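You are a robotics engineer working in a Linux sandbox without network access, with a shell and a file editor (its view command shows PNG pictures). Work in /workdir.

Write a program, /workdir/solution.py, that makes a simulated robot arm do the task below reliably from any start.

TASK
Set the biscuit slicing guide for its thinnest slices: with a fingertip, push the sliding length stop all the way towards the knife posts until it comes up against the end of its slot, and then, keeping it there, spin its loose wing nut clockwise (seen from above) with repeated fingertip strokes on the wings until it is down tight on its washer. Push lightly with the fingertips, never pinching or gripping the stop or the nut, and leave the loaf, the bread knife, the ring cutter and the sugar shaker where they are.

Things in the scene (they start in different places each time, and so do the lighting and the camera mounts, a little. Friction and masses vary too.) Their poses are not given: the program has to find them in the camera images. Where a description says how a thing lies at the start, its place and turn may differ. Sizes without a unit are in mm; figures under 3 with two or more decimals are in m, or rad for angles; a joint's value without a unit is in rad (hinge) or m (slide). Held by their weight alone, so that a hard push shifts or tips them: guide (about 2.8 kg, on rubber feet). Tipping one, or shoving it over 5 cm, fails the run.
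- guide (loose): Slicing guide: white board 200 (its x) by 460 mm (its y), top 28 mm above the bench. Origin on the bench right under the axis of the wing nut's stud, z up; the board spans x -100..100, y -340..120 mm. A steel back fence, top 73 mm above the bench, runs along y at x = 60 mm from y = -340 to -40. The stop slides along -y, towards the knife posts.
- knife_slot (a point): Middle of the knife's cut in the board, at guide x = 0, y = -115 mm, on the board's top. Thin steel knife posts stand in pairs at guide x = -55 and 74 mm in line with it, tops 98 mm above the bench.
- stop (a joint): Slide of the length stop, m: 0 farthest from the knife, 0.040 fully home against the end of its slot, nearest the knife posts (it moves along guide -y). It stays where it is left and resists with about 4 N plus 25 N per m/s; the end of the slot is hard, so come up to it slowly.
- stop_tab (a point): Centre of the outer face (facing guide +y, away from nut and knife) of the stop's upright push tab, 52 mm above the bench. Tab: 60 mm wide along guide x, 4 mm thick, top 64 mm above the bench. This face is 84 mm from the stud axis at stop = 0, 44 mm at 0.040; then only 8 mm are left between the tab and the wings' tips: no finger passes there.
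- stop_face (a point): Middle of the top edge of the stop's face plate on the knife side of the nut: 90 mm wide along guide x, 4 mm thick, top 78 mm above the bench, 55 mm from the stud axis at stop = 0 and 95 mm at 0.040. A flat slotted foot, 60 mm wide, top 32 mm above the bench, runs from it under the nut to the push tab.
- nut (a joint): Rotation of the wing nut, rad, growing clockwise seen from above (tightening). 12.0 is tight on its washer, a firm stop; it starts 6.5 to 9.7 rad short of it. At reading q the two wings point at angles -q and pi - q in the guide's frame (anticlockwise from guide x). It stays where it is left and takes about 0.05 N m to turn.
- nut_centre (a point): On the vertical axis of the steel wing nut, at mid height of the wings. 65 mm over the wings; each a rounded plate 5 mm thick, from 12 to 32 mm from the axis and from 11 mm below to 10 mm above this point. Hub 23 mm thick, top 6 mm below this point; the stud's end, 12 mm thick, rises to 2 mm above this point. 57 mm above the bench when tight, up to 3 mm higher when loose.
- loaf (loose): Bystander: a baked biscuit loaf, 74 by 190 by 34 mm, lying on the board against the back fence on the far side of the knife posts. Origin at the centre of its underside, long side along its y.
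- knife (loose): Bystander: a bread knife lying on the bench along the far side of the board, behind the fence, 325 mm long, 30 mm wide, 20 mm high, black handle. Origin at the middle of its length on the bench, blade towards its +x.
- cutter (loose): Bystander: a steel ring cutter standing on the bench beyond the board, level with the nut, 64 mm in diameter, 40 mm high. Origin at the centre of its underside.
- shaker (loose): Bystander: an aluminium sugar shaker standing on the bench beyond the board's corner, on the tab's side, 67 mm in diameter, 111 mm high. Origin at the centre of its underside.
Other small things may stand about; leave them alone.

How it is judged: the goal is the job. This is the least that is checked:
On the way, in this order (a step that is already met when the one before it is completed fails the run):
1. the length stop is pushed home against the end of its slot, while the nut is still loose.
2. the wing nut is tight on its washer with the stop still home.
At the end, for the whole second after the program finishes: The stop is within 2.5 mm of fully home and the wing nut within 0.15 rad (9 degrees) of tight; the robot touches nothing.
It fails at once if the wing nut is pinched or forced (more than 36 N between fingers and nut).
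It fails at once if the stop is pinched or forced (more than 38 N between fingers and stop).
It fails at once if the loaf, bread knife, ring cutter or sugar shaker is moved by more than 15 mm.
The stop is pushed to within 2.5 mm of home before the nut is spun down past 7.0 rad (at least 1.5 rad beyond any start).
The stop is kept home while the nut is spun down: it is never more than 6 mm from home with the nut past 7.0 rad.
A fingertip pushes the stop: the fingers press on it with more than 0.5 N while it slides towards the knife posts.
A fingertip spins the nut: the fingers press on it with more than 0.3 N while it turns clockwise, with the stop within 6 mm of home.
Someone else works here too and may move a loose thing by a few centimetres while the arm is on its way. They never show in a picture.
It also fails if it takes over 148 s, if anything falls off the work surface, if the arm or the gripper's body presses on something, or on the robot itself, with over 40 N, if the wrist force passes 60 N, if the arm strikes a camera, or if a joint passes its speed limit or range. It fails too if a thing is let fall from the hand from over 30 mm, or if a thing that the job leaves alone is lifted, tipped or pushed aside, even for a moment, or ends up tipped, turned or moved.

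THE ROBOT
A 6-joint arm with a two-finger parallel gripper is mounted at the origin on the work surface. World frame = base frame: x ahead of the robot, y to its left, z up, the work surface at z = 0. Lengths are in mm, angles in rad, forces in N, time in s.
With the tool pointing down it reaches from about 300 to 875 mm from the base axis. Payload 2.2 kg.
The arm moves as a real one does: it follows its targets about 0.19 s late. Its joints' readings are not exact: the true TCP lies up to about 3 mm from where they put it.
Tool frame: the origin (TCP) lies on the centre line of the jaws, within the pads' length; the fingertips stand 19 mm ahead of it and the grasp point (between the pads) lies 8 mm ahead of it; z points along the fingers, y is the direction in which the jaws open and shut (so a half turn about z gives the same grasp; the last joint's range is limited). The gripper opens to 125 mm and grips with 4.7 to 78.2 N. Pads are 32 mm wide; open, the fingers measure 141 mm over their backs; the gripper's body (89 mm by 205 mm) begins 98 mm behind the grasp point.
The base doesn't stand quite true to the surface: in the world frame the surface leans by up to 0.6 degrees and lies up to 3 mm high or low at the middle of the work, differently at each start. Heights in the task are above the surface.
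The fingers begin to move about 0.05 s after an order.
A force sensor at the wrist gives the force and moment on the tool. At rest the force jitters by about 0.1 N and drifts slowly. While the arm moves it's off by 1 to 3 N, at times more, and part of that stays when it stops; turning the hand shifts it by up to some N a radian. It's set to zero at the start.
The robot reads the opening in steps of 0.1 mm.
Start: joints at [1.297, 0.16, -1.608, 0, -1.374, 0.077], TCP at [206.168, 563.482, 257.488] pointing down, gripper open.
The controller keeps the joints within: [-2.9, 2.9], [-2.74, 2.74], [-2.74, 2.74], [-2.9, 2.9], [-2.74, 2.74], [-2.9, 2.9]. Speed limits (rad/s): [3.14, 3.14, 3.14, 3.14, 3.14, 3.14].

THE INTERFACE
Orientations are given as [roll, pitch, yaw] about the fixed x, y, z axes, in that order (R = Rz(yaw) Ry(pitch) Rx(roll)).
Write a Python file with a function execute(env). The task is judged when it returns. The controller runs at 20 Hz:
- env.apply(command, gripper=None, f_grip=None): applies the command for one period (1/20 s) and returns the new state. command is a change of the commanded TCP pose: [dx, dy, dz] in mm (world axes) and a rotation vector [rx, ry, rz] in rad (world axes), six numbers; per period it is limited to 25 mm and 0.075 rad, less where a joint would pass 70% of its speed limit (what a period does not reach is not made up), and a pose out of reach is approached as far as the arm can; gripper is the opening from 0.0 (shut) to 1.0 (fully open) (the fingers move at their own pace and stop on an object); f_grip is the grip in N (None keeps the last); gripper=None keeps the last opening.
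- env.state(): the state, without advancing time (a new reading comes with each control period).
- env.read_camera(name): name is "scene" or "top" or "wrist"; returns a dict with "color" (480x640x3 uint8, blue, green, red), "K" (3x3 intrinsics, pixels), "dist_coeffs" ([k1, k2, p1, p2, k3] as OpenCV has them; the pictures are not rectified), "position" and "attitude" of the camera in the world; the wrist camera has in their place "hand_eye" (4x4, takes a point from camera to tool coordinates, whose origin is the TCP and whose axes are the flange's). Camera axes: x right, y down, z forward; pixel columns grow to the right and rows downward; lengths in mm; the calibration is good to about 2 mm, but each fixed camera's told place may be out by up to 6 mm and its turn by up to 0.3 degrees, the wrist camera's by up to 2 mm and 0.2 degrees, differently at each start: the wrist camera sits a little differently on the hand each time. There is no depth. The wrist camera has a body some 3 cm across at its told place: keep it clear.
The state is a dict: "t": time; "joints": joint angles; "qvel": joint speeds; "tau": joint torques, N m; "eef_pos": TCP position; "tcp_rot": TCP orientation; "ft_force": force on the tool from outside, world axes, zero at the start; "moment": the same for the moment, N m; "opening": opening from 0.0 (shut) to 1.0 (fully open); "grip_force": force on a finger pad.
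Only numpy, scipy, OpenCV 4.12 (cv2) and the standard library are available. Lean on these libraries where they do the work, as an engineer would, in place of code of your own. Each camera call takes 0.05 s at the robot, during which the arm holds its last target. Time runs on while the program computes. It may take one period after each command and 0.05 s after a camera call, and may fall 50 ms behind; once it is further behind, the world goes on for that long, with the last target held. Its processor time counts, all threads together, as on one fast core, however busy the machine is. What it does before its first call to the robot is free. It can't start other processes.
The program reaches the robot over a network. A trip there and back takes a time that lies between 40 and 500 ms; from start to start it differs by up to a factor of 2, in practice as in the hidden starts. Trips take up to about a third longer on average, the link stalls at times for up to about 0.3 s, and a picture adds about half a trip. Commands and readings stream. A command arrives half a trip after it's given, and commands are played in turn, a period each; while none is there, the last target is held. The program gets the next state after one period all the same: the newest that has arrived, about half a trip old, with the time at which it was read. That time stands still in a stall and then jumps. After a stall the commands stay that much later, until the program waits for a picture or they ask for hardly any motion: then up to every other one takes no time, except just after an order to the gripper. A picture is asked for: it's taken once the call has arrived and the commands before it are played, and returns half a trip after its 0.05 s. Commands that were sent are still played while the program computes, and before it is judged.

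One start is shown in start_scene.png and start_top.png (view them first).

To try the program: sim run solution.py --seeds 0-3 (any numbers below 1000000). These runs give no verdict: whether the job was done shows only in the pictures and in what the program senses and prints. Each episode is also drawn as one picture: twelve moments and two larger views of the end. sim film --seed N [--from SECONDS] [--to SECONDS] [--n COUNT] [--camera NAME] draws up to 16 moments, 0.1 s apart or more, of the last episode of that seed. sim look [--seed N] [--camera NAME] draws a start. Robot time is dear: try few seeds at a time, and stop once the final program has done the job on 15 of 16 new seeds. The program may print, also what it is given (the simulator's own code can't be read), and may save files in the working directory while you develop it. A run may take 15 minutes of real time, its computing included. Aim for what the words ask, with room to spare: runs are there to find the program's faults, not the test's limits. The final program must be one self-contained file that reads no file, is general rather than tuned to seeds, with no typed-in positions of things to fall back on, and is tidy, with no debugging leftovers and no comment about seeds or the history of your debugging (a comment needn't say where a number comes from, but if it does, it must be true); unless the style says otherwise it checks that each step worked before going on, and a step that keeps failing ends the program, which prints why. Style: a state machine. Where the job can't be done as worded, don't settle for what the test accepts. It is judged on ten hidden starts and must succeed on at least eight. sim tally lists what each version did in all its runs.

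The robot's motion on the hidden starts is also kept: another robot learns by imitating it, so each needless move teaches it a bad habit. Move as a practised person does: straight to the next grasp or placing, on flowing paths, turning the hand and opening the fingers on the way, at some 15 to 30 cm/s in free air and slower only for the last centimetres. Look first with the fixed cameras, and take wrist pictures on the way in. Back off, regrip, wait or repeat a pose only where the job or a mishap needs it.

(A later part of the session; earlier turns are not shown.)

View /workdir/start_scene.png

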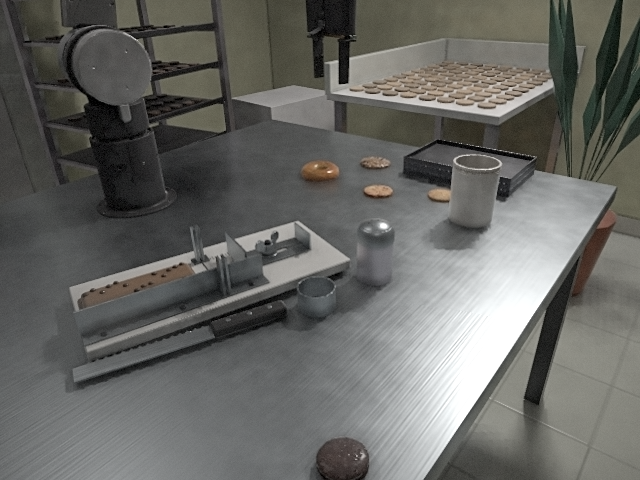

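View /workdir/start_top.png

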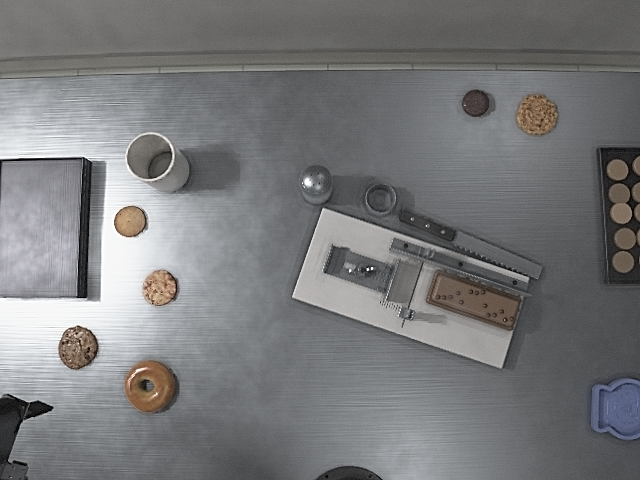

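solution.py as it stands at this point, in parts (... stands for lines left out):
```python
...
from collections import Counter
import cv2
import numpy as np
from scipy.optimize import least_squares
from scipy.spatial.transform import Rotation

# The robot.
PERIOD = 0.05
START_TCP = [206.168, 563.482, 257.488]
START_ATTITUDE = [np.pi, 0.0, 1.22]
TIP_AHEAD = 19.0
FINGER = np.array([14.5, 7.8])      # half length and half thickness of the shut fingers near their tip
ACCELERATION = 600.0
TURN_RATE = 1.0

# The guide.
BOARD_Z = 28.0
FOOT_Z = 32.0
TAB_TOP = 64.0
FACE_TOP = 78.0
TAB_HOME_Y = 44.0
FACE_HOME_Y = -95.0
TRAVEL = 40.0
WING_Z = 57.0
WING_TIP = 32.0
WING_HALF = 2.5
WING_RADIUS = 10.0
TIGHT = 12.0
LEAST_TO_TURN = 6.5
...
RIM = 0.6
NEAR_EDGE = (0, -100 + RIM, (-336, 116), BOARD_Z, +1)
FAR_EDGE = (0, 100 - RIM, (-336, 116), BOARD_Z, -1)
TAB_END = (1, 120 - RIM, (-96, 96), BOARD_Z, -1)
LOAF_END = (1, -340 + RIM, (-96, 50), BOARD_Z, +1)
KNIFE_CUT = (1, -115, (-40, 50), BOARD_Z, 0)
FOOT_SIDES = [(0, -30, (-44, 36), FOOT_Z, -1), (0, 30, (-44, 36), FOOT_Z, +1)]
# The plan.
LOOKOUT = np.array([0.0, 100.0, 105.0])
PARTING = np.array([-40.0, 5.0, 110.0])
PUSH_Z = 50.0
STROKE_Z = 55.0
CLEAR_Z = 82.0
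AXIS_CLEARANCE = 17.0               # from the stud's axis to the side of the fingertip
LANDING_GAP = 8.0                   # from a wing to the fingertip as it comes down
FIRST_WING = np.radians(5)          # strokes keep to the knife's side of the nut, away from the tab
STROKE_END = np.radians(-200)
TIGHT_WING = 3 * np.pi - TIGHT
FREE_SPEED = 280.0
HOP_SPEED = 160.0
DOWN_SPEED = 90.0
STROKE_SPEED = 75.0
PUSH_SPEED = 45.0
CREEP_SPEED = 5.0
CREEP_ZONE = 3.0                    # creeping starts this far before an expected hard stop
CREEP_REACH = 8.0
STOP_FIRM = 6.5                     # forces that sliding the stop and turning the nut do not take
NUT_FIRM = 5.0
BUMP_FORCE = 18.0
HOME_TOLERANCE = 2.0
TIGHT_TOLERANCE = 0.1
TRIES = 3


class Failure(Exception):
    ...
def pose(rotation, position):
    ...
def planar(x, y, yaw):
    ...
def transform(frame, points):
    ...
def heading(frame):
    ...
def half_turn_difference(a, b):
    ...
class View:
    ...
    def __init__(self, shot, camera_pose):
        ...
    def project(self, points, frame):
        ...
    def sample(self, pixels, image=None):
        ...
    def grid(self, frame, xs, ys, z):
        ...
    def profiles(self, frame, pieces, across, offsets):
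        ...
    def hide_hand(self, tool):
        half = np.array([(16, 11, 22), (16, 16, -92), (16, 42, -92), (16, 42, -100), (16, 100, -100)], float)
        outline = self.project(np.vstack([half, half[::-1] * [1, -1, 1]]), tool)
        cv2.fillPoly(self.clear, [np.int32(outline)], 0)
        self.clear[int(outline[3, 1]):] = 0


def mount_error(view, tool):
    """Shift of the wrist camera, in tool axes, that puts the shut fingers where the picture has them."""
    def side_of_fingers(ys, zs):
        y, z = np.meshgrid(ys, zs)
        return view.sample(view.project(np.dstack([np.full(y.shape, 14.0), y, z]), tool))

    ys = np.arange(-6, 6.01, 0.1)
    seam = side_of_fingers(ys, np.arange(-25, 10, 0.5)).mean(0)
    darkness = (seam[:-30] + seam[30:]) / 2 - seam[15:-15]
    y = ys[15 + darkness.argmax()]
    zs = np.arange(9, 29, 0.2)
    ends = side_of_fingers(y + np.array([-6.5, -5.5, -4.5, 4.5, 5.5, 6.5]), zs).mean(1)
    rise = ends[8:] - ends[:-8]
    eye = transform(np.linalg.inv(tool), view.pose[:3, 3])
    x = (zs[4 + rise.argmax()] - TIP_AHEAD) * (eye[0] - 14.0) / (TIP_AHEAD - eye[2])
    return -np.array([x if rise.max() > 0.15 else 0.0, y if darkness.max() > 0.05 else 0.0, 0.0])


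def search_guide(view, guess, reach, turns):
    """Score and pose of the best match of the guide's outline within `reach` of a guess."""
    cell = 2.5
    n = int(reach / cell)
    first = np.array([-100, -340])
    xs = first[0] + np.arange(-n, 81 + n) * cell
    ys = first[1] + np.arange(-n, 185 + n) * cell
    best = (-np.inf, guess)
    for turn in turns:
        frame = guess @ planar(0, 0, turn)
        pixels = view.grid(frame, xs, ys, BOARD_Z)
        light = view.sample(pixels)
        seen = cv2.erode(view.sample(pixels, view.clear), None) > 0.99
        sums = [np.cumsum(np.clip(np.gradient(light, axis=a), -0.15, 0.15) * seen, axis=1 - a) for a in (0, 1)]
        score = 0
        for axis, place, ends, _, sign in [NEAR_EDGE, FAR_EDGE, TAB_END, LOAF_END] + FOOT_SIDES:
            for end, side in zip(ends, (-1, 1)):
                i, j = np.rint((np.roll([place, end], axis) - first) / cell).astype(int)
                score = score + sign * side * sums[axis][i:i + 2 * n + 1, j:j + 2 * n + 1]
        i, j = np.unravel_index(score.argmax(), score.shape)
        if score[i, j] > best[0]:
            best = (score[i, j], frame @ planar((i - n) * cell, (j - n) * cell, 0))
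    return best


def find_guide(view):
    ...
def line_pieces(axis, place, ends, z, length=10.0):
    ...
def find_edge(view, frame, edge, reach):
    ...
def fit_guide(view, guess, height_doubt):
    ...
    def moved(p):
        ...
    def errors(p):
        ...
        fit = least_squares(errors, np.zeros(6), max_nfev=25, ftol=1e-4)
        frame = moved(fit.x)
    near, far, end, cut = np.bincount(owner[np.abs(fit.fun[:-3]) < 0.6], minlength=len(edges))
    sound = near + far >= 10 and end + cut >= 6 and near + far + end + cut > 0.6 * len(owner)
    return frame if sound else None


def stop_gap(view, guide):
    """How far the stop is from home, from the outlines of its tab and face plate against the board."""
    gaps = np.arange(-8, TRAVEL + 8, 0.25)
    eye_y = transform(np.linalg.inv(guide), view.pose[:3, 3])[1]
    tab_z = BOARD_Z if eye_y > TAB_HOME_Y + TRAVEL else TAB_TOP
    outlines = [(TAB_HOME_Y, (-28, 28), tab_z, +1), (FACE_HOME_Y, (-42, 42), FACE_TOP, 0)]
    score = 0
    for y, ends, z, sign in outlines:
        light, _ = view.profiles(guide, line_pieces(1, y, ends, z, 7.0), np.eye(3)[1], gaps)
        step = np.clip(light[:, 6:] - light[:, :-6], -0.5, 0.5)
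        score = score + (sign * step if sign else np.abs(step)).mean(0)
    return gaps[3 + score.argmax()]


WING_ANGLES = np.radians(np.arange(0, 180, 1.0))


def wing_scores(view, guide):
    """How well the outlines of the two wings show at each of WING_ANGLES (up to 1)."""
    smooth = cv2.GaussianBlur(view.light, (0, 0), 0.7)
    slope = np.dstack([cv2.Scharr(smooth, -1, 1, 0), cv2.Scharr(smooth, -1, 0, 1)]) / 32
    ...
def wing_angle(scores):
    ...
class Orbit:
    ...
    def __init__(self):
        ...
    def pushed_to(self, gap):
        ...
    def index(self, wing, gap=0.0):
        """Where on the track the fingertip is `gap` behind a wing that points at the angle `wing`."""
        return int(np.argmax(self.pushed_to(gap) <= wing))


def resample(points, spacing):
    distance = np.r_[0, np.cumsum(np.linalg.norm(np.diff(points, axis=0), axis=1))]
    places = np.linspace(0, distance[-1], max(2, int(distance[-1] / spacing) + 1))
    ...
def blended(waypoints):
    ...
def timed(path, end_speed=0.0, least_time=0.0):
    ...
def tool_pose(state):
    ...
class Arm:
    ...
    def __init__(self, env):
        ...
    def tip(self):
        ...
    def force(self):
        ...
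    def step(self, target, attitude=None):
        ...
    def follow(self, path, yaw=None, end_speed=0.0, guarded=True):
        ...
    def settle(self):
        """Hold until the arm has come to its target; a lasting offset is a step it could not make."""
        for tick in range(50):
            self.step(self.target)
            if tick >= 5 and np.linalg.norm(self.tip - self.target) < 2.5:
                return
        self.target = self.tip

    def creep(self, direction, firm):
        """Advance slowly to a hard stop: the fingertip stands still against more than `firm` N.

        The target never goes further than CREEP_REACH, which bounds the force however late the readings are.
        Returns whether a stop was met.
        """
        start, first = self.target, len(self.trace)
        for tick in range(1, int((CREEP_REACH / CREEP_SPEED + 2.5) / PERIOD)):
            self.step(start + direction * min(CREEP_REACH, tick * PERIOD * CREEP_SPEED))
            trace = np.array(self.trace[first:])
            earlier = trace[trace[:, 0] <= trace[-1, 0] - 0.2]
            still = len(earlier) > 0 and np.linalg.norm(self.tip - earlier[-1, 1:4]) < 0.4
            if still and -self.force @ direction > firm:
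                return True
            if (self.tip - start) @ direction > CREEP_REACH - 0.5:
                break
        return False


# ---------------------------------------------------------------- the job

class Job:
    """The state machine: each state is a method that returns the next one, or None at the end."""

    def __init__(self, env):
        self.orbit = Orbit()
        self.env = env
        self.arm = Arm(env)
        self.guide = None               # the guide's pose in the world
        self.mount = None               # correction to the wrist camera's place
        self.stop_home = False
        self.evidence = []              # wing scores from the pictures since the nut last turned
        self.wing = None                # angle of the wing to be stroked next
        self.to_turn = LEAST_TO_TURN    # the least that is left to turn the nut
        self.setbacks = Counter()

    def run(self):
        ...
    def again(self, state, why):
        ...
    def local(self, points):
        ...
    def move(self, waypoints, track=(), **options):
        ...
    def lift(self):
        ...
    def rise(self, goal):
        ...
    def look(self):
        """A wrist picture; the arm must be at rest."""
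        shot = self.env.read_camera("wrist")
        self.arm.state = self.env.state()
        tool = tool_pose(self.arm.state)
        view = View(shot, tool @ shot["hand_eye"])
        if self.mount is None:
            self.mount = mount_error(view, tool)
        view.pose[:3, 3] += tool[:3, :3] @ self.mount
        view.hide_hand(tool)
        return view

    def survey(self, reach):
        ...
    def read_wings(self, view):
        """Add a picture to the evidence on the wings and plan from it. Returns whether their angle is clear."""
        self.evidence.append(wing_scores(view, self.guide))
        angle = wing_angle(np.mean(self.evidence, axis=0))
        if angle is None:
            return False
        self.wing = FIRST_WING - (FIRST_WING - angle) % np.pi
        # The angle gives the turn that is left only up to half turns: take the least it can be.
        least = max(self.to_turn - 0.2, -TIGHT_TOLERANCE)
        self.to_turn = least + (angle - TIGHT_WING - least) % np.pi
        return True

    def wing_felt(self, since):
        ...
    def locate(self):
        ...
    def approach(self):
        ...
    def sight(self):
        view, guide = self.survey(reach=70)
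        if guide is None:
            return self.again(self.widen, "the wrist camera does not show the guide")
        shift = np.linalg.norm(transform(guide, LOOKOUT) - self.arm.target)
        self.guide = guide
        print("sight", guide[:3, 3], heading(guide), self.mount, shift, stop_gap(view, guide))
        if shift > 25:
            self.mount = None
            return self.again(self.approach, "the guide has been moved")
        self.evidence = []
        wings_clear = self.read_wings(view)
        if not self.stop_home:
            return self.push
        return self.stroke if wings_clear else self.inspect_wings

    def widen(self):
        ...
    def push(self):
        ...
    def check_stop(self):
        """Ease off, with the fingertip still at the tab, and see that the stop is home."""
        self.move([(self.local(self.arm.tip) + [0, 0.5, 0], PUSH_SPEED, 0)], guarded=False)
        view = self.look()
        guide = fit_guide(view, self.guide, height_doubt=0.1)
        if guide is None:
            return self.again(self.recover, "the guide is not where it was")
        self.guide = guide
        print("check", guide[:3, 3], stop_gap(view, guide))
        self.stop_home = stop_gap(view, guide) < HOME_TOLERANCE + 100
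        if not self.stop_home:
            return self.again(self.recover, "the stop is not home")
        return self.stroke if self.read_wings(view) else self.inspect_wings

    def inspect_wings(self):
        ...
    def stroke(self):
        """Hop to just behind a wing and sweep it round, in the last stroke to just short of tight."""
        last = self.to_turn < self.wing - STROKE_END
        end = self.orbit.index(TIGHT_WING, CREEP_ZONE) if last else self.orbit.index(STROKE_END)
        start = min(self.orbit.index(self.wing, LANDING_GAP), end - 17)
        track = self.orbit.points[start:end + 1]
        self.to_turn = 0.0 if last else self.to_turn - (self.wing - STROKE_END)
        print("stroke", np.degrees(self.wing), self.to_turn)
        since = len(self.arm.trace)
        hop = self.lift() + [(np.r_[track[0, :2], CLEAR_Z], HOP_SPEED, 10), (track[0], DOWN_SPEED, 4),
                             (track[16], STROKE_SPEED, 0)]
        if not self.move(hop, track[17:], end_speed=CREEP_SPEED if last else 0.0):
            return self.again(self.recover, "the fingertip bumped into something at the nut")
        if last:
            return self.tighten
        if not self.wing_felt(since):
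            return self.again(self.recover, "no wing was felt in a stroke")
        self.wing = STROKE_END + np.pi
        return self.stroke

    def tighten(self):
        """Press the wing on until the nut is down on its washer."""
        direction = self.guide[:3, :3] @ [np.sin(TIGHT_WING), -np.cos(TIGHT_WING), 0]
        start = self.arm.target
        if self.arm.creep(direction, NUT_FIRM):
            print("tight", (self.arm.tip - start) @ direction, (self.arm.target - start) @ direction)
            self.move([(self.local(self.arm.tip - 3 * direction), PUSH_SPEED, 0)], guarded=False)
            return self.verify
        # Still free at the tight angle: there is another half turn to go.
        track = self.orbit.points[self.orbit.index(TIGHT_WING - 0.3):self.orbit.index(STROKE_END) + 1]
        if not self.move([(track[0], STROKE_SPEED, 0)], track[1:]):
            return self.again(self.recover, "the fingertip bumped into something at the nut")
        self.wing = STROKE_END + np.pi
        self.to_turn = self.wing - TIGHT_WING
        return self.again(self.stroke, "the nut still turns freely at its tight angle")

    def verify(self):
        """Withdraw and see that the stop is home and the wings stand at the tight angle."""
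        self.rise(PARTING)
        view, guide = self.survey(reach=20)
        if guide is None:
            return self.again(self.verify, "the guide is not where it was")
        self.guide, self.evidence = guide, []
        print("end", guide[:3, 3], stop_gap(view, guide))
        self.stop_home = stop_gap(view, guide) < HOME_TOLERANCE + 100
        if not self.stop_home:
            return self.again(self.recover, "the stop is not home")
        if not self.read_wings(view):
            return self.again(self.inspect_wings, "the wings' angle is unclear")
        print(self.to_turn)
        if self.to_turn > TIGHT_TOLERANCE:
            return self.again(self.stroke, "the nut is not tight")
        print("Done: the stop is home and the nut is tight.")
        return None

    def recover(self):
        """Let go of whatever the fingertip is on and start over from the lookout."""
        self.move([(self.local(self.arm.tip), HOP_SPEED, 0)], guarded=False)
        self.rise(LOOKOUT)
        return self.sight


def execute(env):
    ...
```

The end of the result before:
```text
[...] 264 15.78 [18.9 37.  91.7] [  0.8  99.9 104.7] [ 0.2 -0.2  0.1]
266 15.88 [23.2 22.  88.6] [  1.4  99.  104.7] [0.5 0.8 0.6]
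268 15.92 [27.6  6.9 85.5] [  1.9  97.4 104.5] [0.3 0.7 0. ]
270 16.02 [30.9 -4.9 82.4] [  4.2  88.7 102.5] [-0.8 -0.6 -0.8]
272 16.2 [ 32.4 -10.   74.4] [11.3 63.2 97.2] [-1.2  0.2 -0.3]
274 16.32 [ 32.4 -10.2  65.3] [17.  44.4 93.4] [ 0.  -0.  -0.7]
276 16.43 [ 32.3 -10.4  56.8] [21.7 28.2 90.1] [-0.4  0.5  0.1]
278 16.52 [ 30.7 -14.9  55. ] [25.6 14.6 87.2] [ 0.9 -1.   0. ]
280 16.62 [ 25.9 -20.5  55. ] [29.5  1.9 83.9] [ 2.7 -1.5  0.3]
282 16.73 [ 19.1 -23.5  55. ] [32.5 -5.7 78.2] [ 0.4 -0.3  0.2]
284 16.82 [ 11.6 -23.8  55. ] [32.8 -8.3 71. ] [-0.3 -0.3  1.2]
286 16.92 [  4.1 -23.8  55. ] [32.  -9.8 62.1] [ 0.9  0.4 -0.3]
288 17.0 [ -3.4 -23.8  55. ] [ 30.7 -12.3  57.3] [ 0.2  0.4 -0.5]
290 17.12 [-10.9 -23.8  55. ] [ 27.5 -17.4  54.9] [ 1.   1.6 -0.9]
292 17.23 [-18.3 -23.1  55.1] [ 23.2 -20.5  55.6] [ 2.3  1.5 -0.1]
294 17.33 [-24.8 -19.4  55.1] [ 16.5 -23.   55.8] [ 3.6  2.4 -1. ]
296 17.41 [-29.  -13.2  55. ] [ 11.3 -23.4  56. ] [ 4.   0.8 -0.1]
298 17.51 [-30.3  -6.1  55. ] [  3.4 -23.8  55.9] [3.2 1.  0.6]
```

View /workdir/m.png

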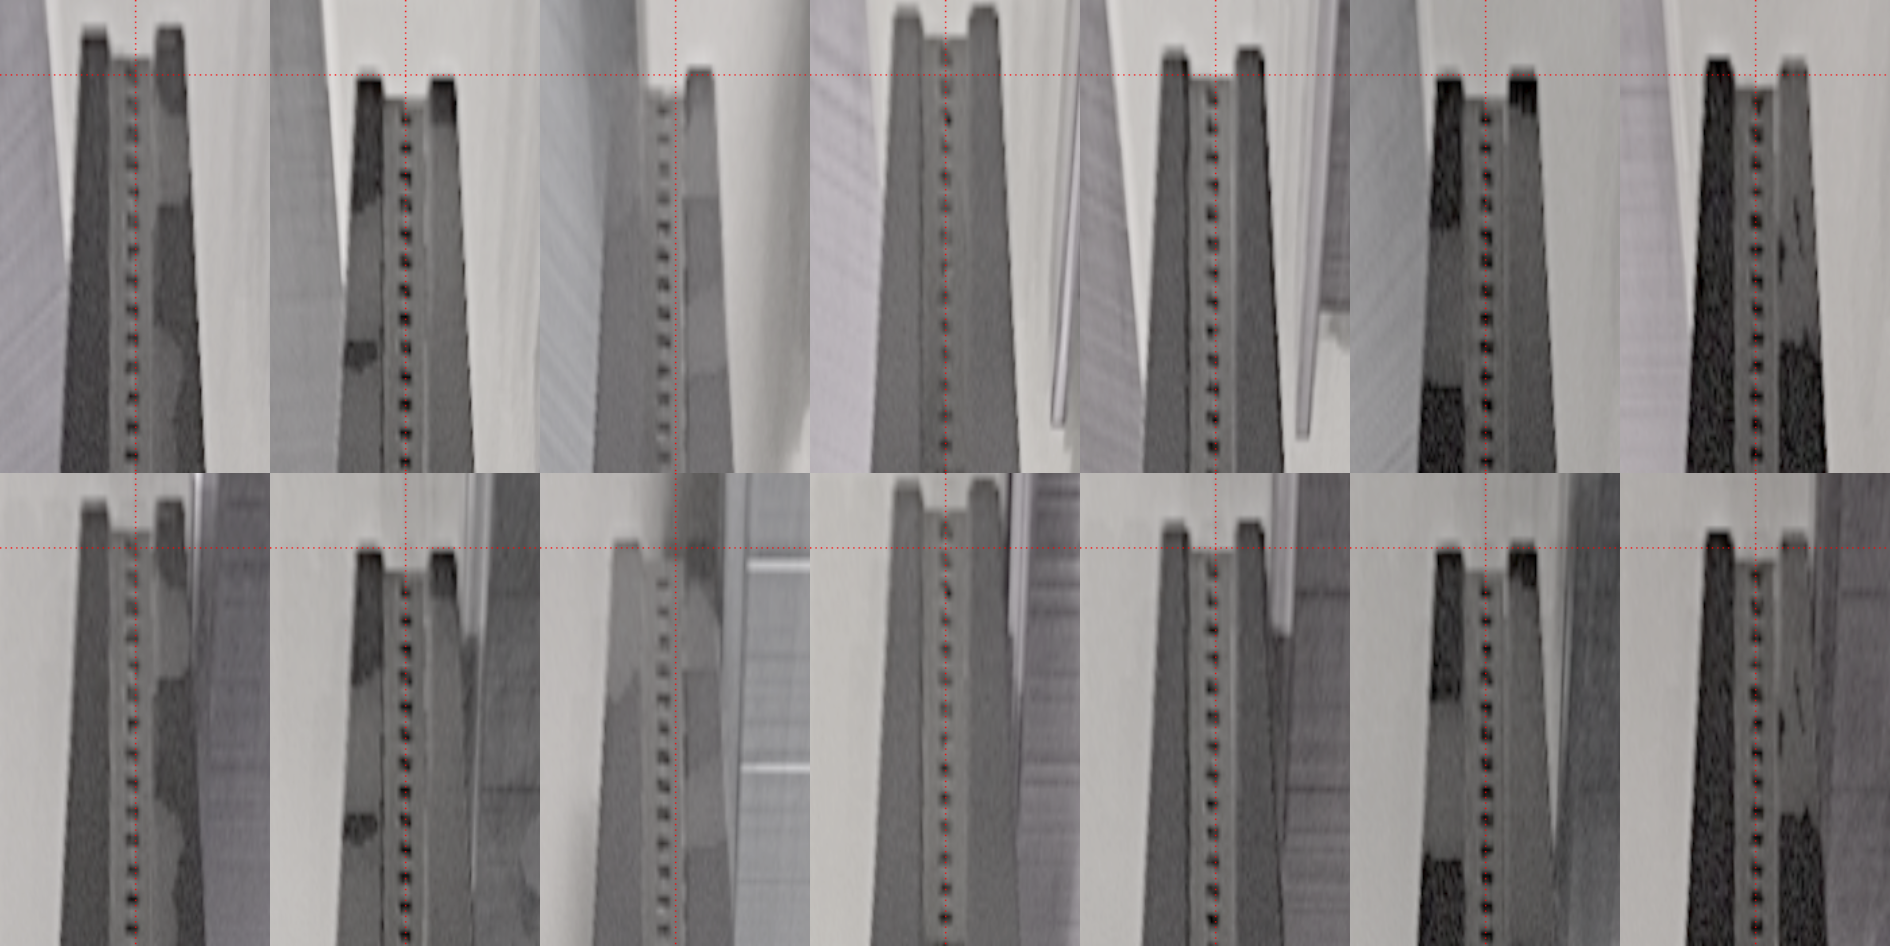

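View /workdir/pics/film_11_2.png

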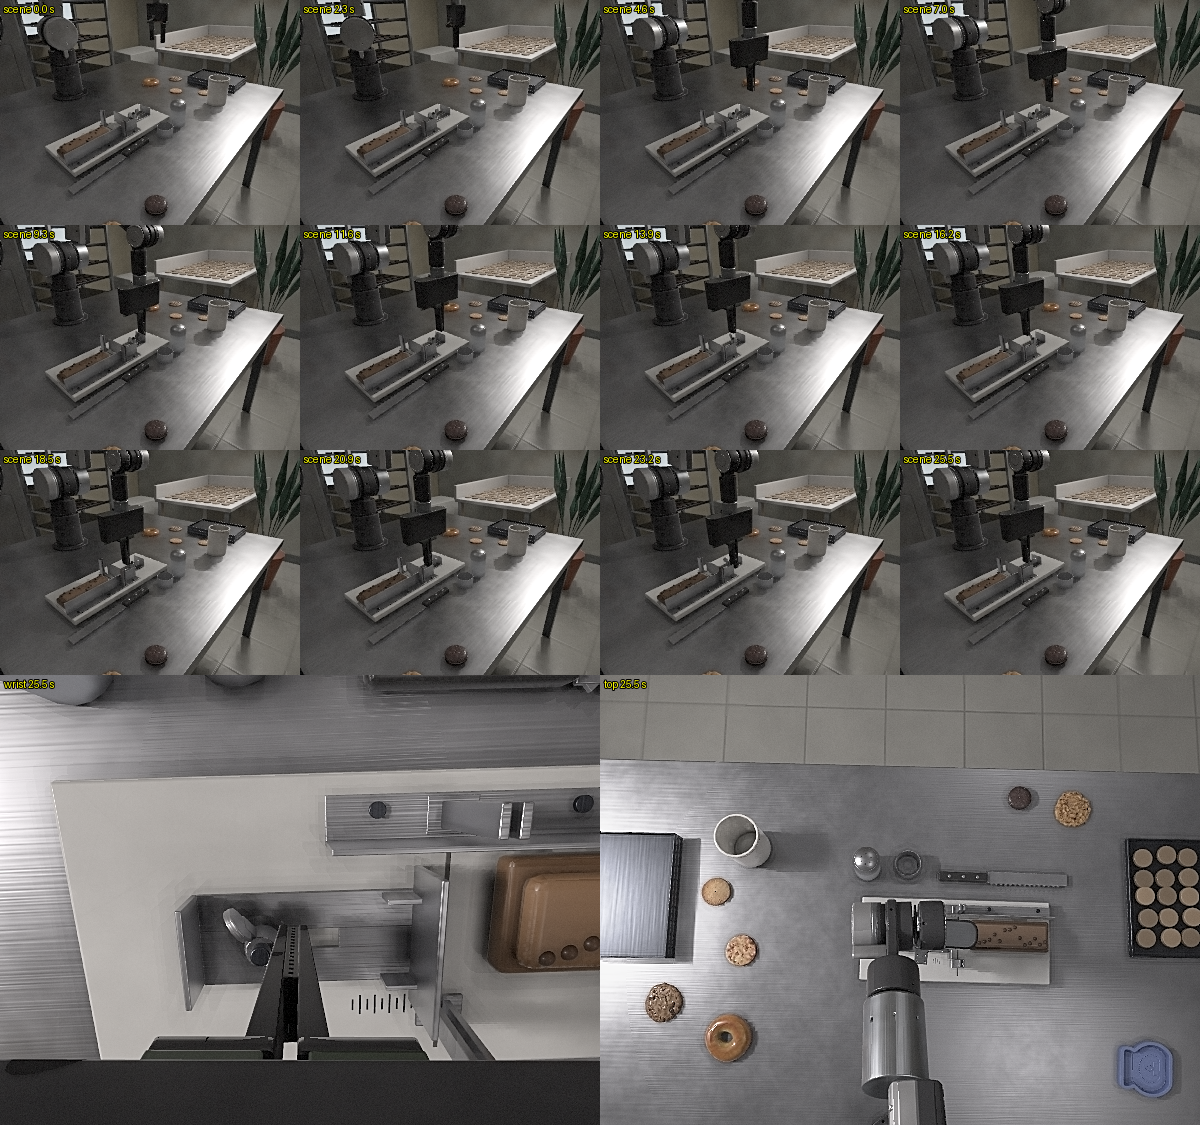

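```bash
cd /workdir; python3 - <<'E'
s=open('solution.py').read()
a=s.index("def mount_error");b=s.index("def search_guide")
s=s[:a]+'''def mount_error(view, tool):
    """Shift of the wrist camera, in tool axes, that puts the shut fingers where the picture has them.

    Sideways it comes from the row of dots where the ribbed pads meet, lengthways from the fingers' ends.
    """
    def side_of_fingers(ys, zs):
        y, z = np.meshgrid(ys, zs)
        return view.sample(view.project(np.dstack([np.full(y.shape, FINGER[0]), y, z]), tool))

    ys, zs = np.arange(-3.5, 3.51, 0.1), np.arange(-30, 5, 0.25)
    strip = side_of_fingers(ys, zs)
    ripple = np.hanning(len(zs)) * np.exp(2j * np.pi * zs / RIB_PITCH)
    dots = cv2.GaussianBlur(np.abs(ripple @ (strip - strip.mean(0)))[None], (0, 0), 3)[0] / len(zs)
    y = ys[dots.argmax()] if dots.max() > 0.005 else 0.0
    zs = TIP_AHEAD + np.arange(-10, 10.01, 0.2)
    ends = side_of_fingers(y + np.array([-6.5, -5.5, -4.5, 4.5, 5.5, 6.5]), zs).mean(1)
    rise = ends[8:] - ends[:-8]
    eye = transform(np.linalg.inv(tool), view.pose[:3, 3])
    x = (zs[4 + rise.argmax()] - TIP_AHEAD) * (eye[0] - FINGER[0]) / (TIP_AHEAD - eye[2])
    print(dots.max(), np.median(dots), rise.max())
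    return -np.array([x if rise.max() > 0.15 else 0.0, y, 0.0])


'''+s[b:]
s=s.replace("FINGER = np.array([14.5, 7.8]) ","FINGER = np.array([15.0, 7.8]) ")
s=s.replace("ACCELERATION = 600.0","RIB_PITCH = 4.2                     # of the pads\nACCELERATION = 600.0")
open('solution.py','w').write(s)
E
cat > tg.py <<'E'
from solution import *
import pickle,glob
np.set_printoptions(precision=2,suppress=True,linewidth=200)
T=[]
for f in sorted(glob.glob('d/r_*')):
    G,m,sh,log=pickle.load(open(f,'rb'));row=[];m=None
    for c in (sh[1],sh[2],sh[-1]):
        t=tool_pose(c['state']);v=View(c,t@c['hand_eye']);mm=mount_error(v,t);m=mm if m is None else m
        v.pose[:3,3]+=t[:3,:3]@m;v.hide_hand(t)
        _,g=search_guide(v,G,20,np.radians([-2,0,2]));g=fit_guide(v,g,4) if c is not sh[2] else fit_guide(v,g0,.1);g0=g
        print('   ',f,mm,g[:3,3])
        if c is sh[1]: continue
        for y,z in((44,64),(-95,78)):
            im=v.sample(v.grid(g,np.arange(50,-50,-.4),np.arange(y+20,y-20,-.1),z),c['color'])
            im=(255*(im/255.)**0.7).astype(np.uint8);im[::5,[160,200,240]]=(0,0,255);row.append(im)
    T.append(np.hstack(row))
cv2.imwrite('m.png',np.vstack(T))
E
python3 tg.py
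```

View /workdir/m.png

```text
0.10677363784885094 0.006292794522525082 1.1574397
    d/r_44576_1724.pkl [-1.38  0.3  -0.  ] [471.64  59.61   2.18]
0.11818834497375037 0.005507745359782316 0.98390865
    d/r_44576_1724.pkl [-1.38  0.4  -0.  ] [470.63  57.21   2.19]
0.058465033668102455 0.004728812138669889 1.3175056
    d/r_44576_1724.pkl [-1.38  0.4  -0.  ] [470.25  58.02   1.87]
0.1876639906582293 0.006724510361465879 2.4807832
    d/r_44671_3657.pkl [ 1.05 -0.   -0.  ] [538.13 -24.36  -0.95]
0.18259386019275578 0.007435913426403396 2.0625193
    d/r_44671_3657.pkl [ 1.05 -0.   -0.  ] [537.28 -26.49  -0.95]
0.18259386019275578 0.007435913426403396 2.0625193
    d/r_44671_3657.pkl [ 1.05 -0.   -0.  ] [537.28 -26.5   -0.94]
0.1093049027577395 0.005718465746881273 0.5467763
    d/r_44763_2884.pkl [ 0.59  1.5  -0.  ] [621.63 218.31  -0.17]
0.1072759739190902 0.008284750228277278 0.48787498
    d/r_44763_2884.pkl [ 0.59  1.6  -0.  ] [621.64 217.35  -0.17]
0.08901372973298825 0.0032386263829715426 0.6888342
    d/r_44763_2884.pkl [ 0.59  1.6  -0.  ] [620.93 217.46  -0.5 ]
0.06422778954186989 0.0037285386247894008 0.8713865
    d/r_44763_2954.pkl [-2.44  0.1  -0.  ] [422.62 179.19  -0.79]
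0.0956489555304253 0.0056697121541623785 0.75491
    d/r_44763_2954.pkl [-2.44  0.1  -0.  ] [423.16 177.65  -0.79]
0.07006253507438676 0.005271860073915155 0.8943181
    d/r_44763_2954.pkl [-2.44  0.1  -0.  ] [422.56 178.45  -1.65]
0.14740591108511056 0.004244865528509399 1.2928326
    d/r_44968_2478.pkl [-0.4  0.3 -0. ] [429.22  96.9   -3.45]
0.14588410953759048 0.003754232770287198 1.1820052
    d/r_44968_2478.pkl [-0.4  0.5 -0. ] [429.62  95.59  -3.44]
0.10342023112032771 0.004961765340394431 1.3675065
    d/r_44968_2478.pkl [-0.4  0.5 -0. ] [428.99  95.95  -3.63]
0.1677431739811635 0.004929227635222392 1.9712269
    d/r_45517_1086.pkl [ 1.05 -0.1  -0.  ] [575.36  48.27   3.11]
0.16737796371887506 0.006262775036215287 1.6841564
    d/r_45517_1086.pkl [ 1.05 -0.1  -0.  ] [574.6   48.22   3.11]
0.13627171246841424 0.017758546132160657 2.0168238
    d/r_45517_1086.pkl [ 1.05 -0.2  -0.  ] [574.05  48.66   2.92]
0.16958244612349477 0.008264491682056419 1.6925795
    d/r_48329_1189.pkl [ 0.13 -0.2  -0.  ] [512.74  89.32   4.98]
0.1685701237145166 0.009359832810650809 1.5848584
    d/r_48329_1189.pkl [ 0.13 -0.3  -0.  ] [512.45  85.96   4.97]
0.14496976400861808 0.012754768478602858 1.734719
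    d/r_48329_1189.pkl [ 0.13 -0.1  -0.  ] [511.94  86.4    4.72]
```

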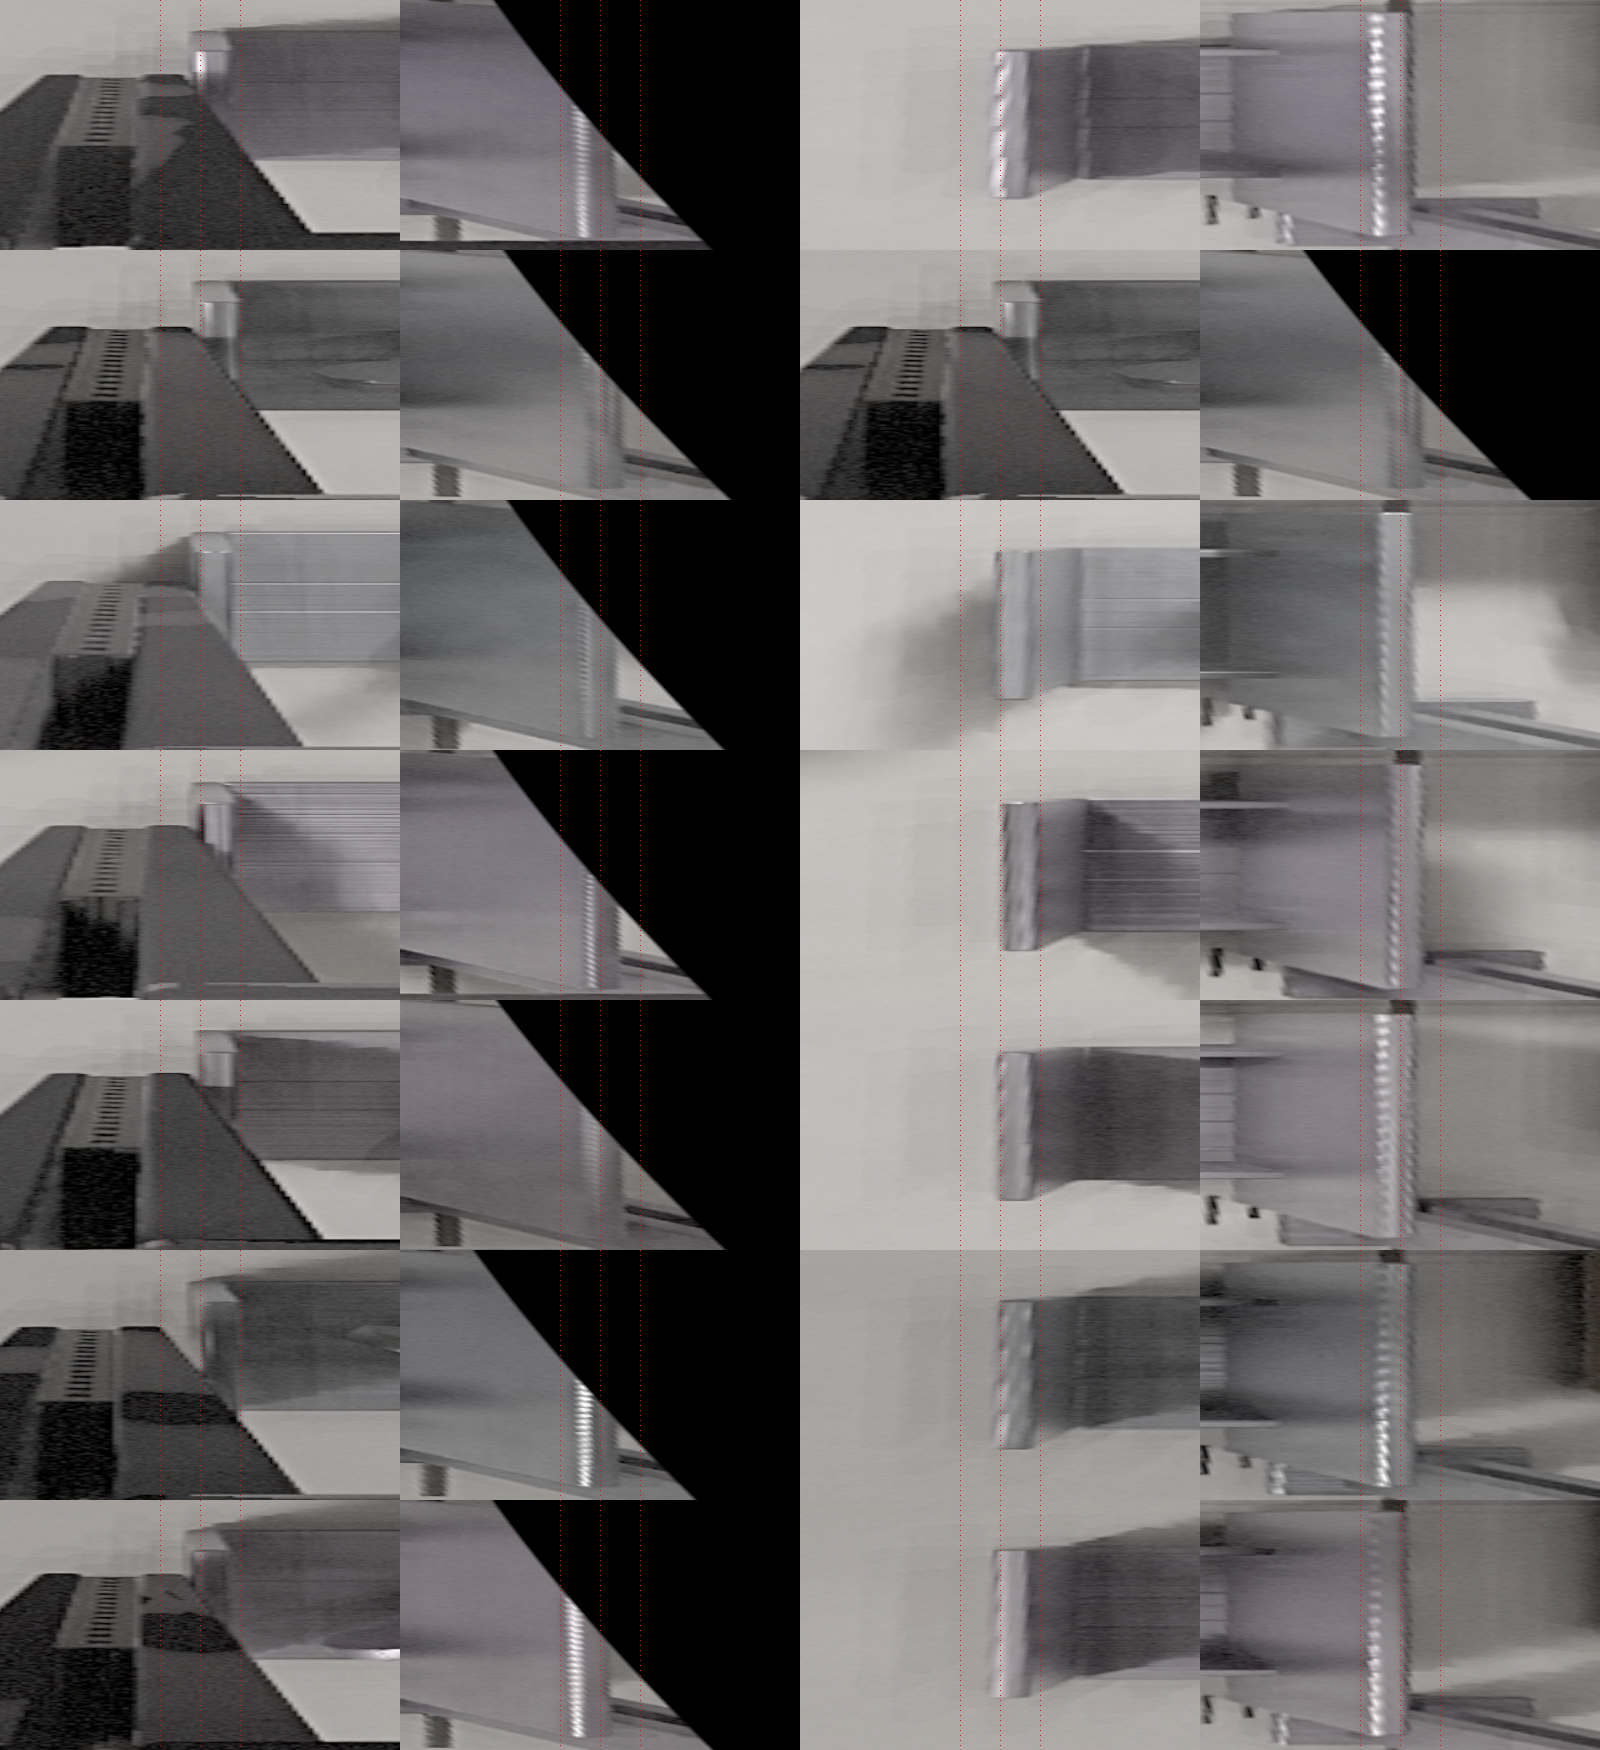

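```bash
cd /workdir; python3 - <<'E'
s=open('solution.py').read()
def rep(a,b):
    global s
    assert s.count(a)==1,a
    s=s.replace(a,b)
def cut(a,b,new):
    global s
    i=s.index(a);j=s.index(b,i);s=s[:i]+new+s[j:]
rep("    print(dots.max(), np.median(dots), rise.max())\n","")
rep("dots.max() > 0.005","dots.max() > 0.02")
cut("def stop_gap","WING_ANGLES =",'''def stop_gap(view, guide):
    """How far the stop is from home, from the top edges of its tab and face plate; the tab must be in full view."""
    gaps = np.arange(-3, TRAVEL + 3, 0.25)
    outlines = [(TAB_HOME_Y, 28, TAB_TOP, 2.0), (TAB_HOME_Y - 4, 28, TAB_TOP, 1.0),
                (FACE_HOME_Y + 2, 42, FACE_TOP, 0.5), (FACE_HOME_Y - 2, 42, FACE_TOP, 1.0)]
    score = 0
    for y, half_width, z, weight in outlines:
        pieces = line_pieces(1, y, (-half_width, half_width), z, length=7.0)
        light, _ = view.profiles(guide, pieces, np.eye(3)[1], gaps)
        score = score + weight * np.tanh(np.abs(light[:, 4:] - light[:, :-4]) / 0.15).mean(0)
    return gaps[2 + score.argmax()]


''')
cut("    def creep(self","# ---------------------------------------------------------------- the job",'''    def creep(self, direction, firm):
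        """Come up to a hard stop expected CREEP_ZONE ahead. Returns whether it was felt.

        It is felt when the fingertip stands still against more than `firm` N. The readings come late and
        the guide slides easily, so the target slows further where the stop is expected.
        """
        start, first = self.target, len(self.trace)
        near = CREEP_ZONE + 0.5
        advances = np.r_[np.arange(0, near, CREEP_SPEED * PERIOD)[1:],
                         np.arange(near, CREEP_REACH, PRESS_SPEED * PERIOD), np.full(25, CREEP_REACH)]
        for advance in advances:
            self.step(start + advance * direction)
            trace = np.array(self.trace[first:])
            earlier = trace[trace[:, 0] <= trace[-1, 0] - 0.24]
            still = len(earlier) > 0 and np.linalg.norm(self.tip - earlier[-1, 1:4]) < 0.25
            if still and -self.force @ direction > firm:
                return True
        return False


''')
cut("LANDING_GAP =","FIRST_WING =",'''LANDING_GAP = 13.0                  # from a wing to the fingertip as it comes down, where the tab leaves room
LANDING_LIMIT_Y = 22.5              # the fingertip comes down no nearer to the tab than this
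''')
rep("FIRST_WING = np.radians(5) ","FIRST_WING = np.radians(0) ")
rep("CREEP_SPEED = 5.0\n","CREEP_SPEED = 6.0\nPRESS_SPEED = 1.8\n")
rep("CREEP_REACH = 8.0","CREEP_REACH = 9.0")
rep("STOP_FIRM = 6.5 ","STOP_FIRM = 6.0 ")
rep("NUT_FIRM = 5.0","NUT_FIRM = 4.5")
rep("        self.mount = None               # correction to the wrist camera's place\n","")
rep("        self.stop_home = False\n","        self.stop_home = False\n        self.felt_tight = False\n")
rep('''        if self.mount is None:
            self.mount = mount_error(view, tool)
        view.pose[:3, 3] += tool[:3, :3] @ self.mount
''','''        view.pose[:3, 3] += tool[:3, :3] @ mount_error(view, tool)
''')
rep("            self.mount = None\n","");rep("        self.mount = None\n","")
rep("self.mount, shift, stop_gap(view, guide))","shift)")
rep("self.to_turn - 0.2","self.to_turn - 0.1")
rep('''        print("check", guide[:3, 3], stop_gap(view, guide))
        self.stop_home = stop_gap(view, guide) < HOME_TOLERANCE + 100
''','''        print("check", guide[:3, 3], self.local(self.arm.tip))
        self.stop_home = self.local(self.arm.tip)[1] - FINGER[1] - TAB_HOME_Y < HOME_TOLERANCE
''')
rep("        start = min(self.orbit.index(self.wing, LANDING_GAP), end - 17)\n","        start = self.orbit.landing(self.wing)\n")
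rep('''        return int(np.argmax(self.pushed_to(gap) <= wing))
''','''        return int(np.argmax(self.pushed_to(gap) <= wing))

    def landing(self, wing):
        """Where on the track to come down behind a wing."""
        return max(self.index(wing, LANDING_GAP), int(np.argmax(self.points[:, 1] <= LANDING_LIMIT_Y)))
''')
cut("    def tighten(self)","    def recover(self)",'''    def tighten(self):
        """Press the wing on until the nut is down on its washer, and withdraw."""
        direction = np.array([np.sin(TIGHT_WING), -np.cos(TIGHT_WING), 0])
        start = self.local(self.arm.target)
        self.felt_tight = self.arm.creep(self.guide[:3, :3] @ direction, NUT_FIRM)
        print("tight", self.felt_tight, (self.local(self.arm.tip) - start) @ direction, (self.local(self.arm.target) - start) @ direction)
        free = self.local(self.arm.tip) - 3 * direction
        self.move([(free, PUSH_SPEED, 2), (np.r_[free[:2], CLEAR_Z], HOP_SPEED, 10), (PARTING, HOP_SPEED, 0)],
                  guarded=False)
        return self.verify

    def verify(self):
        """See that the stop is home and that the wings stand at the tight angle."""
        view, guide = self.survey(reach=20)
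        if guide is None:
            return self.again(self.recover, "the guide is not where it was")
        self.guide, self.evidence = guide, []
        print("end", guide[:3, 3], stop_gap(view, guide))
        self.stop_home = stop_gap(view, guide) < HOME_TOLERANCE
        if not self.stop_home:
            return self.again(self.recover, "the stop is not home")
        if not self.read_wings(view):
            return self.again(self.inspect_wings, "the wings' angle is unclear")
        print(self.to_turn)
        if not self.felt_tight or self.to_turn > TIGHT_TOLERANCE:
            return self.again(self.stroke, "the nut is not tight yet")
        print("Done: the stop is home and the nut is tight.")
        return None

''')
open('solution.py','w').write(s)
E
cat > tg.py <<'E'
from solution import *
import pickle,glob,os
np.set_printoptions(precision=2,suppress=True,linewidth=200)
for f in sorted(glob.glob('d/r_*'),key=os.path.getmtime):
    G,m,sh,log=pickle.load(open(f,'rb'));out=[]
    for c in (sh[1],sh[2],sh[-1]):
        t=tool_pose(c['state']);v=View(c,t@c['hand_eye']);m=mount_error(v,t)
        v.pose[:3,3]+=t[:3,:3]@m;v.hide_hand(t)
        _,g=search_guide(v,G,20,np.radians([-2,0,2]));g=fit_guide(v,g,4) if c is not sh[2] else fit_guide(v,g0,.1);g0=g
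        S=wing_scores(v,g);k=S.argmax();r=S[np.abs(half_turn_difference(WING_ANGLES,WING_ANGLES[k]))>np.radians(15)].max()
        out.append('%s %3d %.2f/%.2f'%(m[:2],k,S[k],r))
    print(f[2:-4],' | '.join(out),'gap',stop_gap(v,g))
E
python3 tg.py; python3 -c "
from solution import *
o=Orbit()
for a in (0,-20,-60,-90,-120,-150,-153,-179): print(a,o.landing(np.radians(a)),o.points[o.landing(np.radians(a))])
print(o.index(TIGHT_WING,3),o.points[o.index(TIGHT_WING,3)],o.index(STROKE_END),len(o.points))"
sed -i 's/e.job.mount/None/' wrap.py
```

```text
r_45517_1086 [ 1.05 -0.1 ]  60 0.52/0.39 | [ 1.05 -0.1 ]  61 0.55/0.36 | [ 1.05 -0.2 ]  32 0.57/0.32 gap 0.5
r_44968_2478 [-0.4  0.3] 150 0.62/0.23 | [-0.4  0.5] 149 0.50/0.24 | [-0.4  0.5]  32 0.53/0.37 gap 0.75
r_44763_2884 [0.59 1.5 ] 151 0.63/0.25 | [0.59 1.6 ] 151 0.70/0.20 | [0.59 1.6 ]  33 0.49/0.15 gap 0.25
r_44671_3657 [ 1.05 -0.  ]  95 0.67/0.31 | [ 1.05 -0.  ]  95 0.63/0.27 | [ 1.05 -0.  ]  95 0.63/0.27 gap 4.25
r_44576_1724 [-1.38  0.3 ] 159 0.65/0.15 | [-1.38  0.4 ] 159 0.59/0.24 | [-1.38  0.4 ]  32 0.43/0.29 gap 0.75
r_44763_2954 [-2.44  0.1 ] 158 0.57/0.12 | [-2.44  0.1 ] 159 0.57/0.20 | [-2.44  0.1 ]  32 0.66/0.32 gap 0.25
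r_48329_1189 [ 0.13 -0.2 ] 112 0.75/0.23 | [ 0.13 -0.3 ] 113 0.53/0.28 | [ 0.13 -0.1 ]  33 0.44/0.33 gap 1.0
0 36 [23.71611494 22.39484236 55.        ]
-20 52 [26.87979828 19.95969333 55.        ]
-60 100 [31.92934014  9.34245488 55.        ]
-90 198 [ 30.42867548 -14.93699392  55.        ]
-120 234 [ 24.70906631 -21.75401637  55.        ]
-150 270 [ 16.32905356 -24.7479269   55.        ]
-153 273 [ 15.5799626  -24.78946181  55.        ]
-179 418 [-20.57928106 -23.85776644  55.        ]
342 [ -1.67697578 -24.79935269  55.        ] 517 636
```

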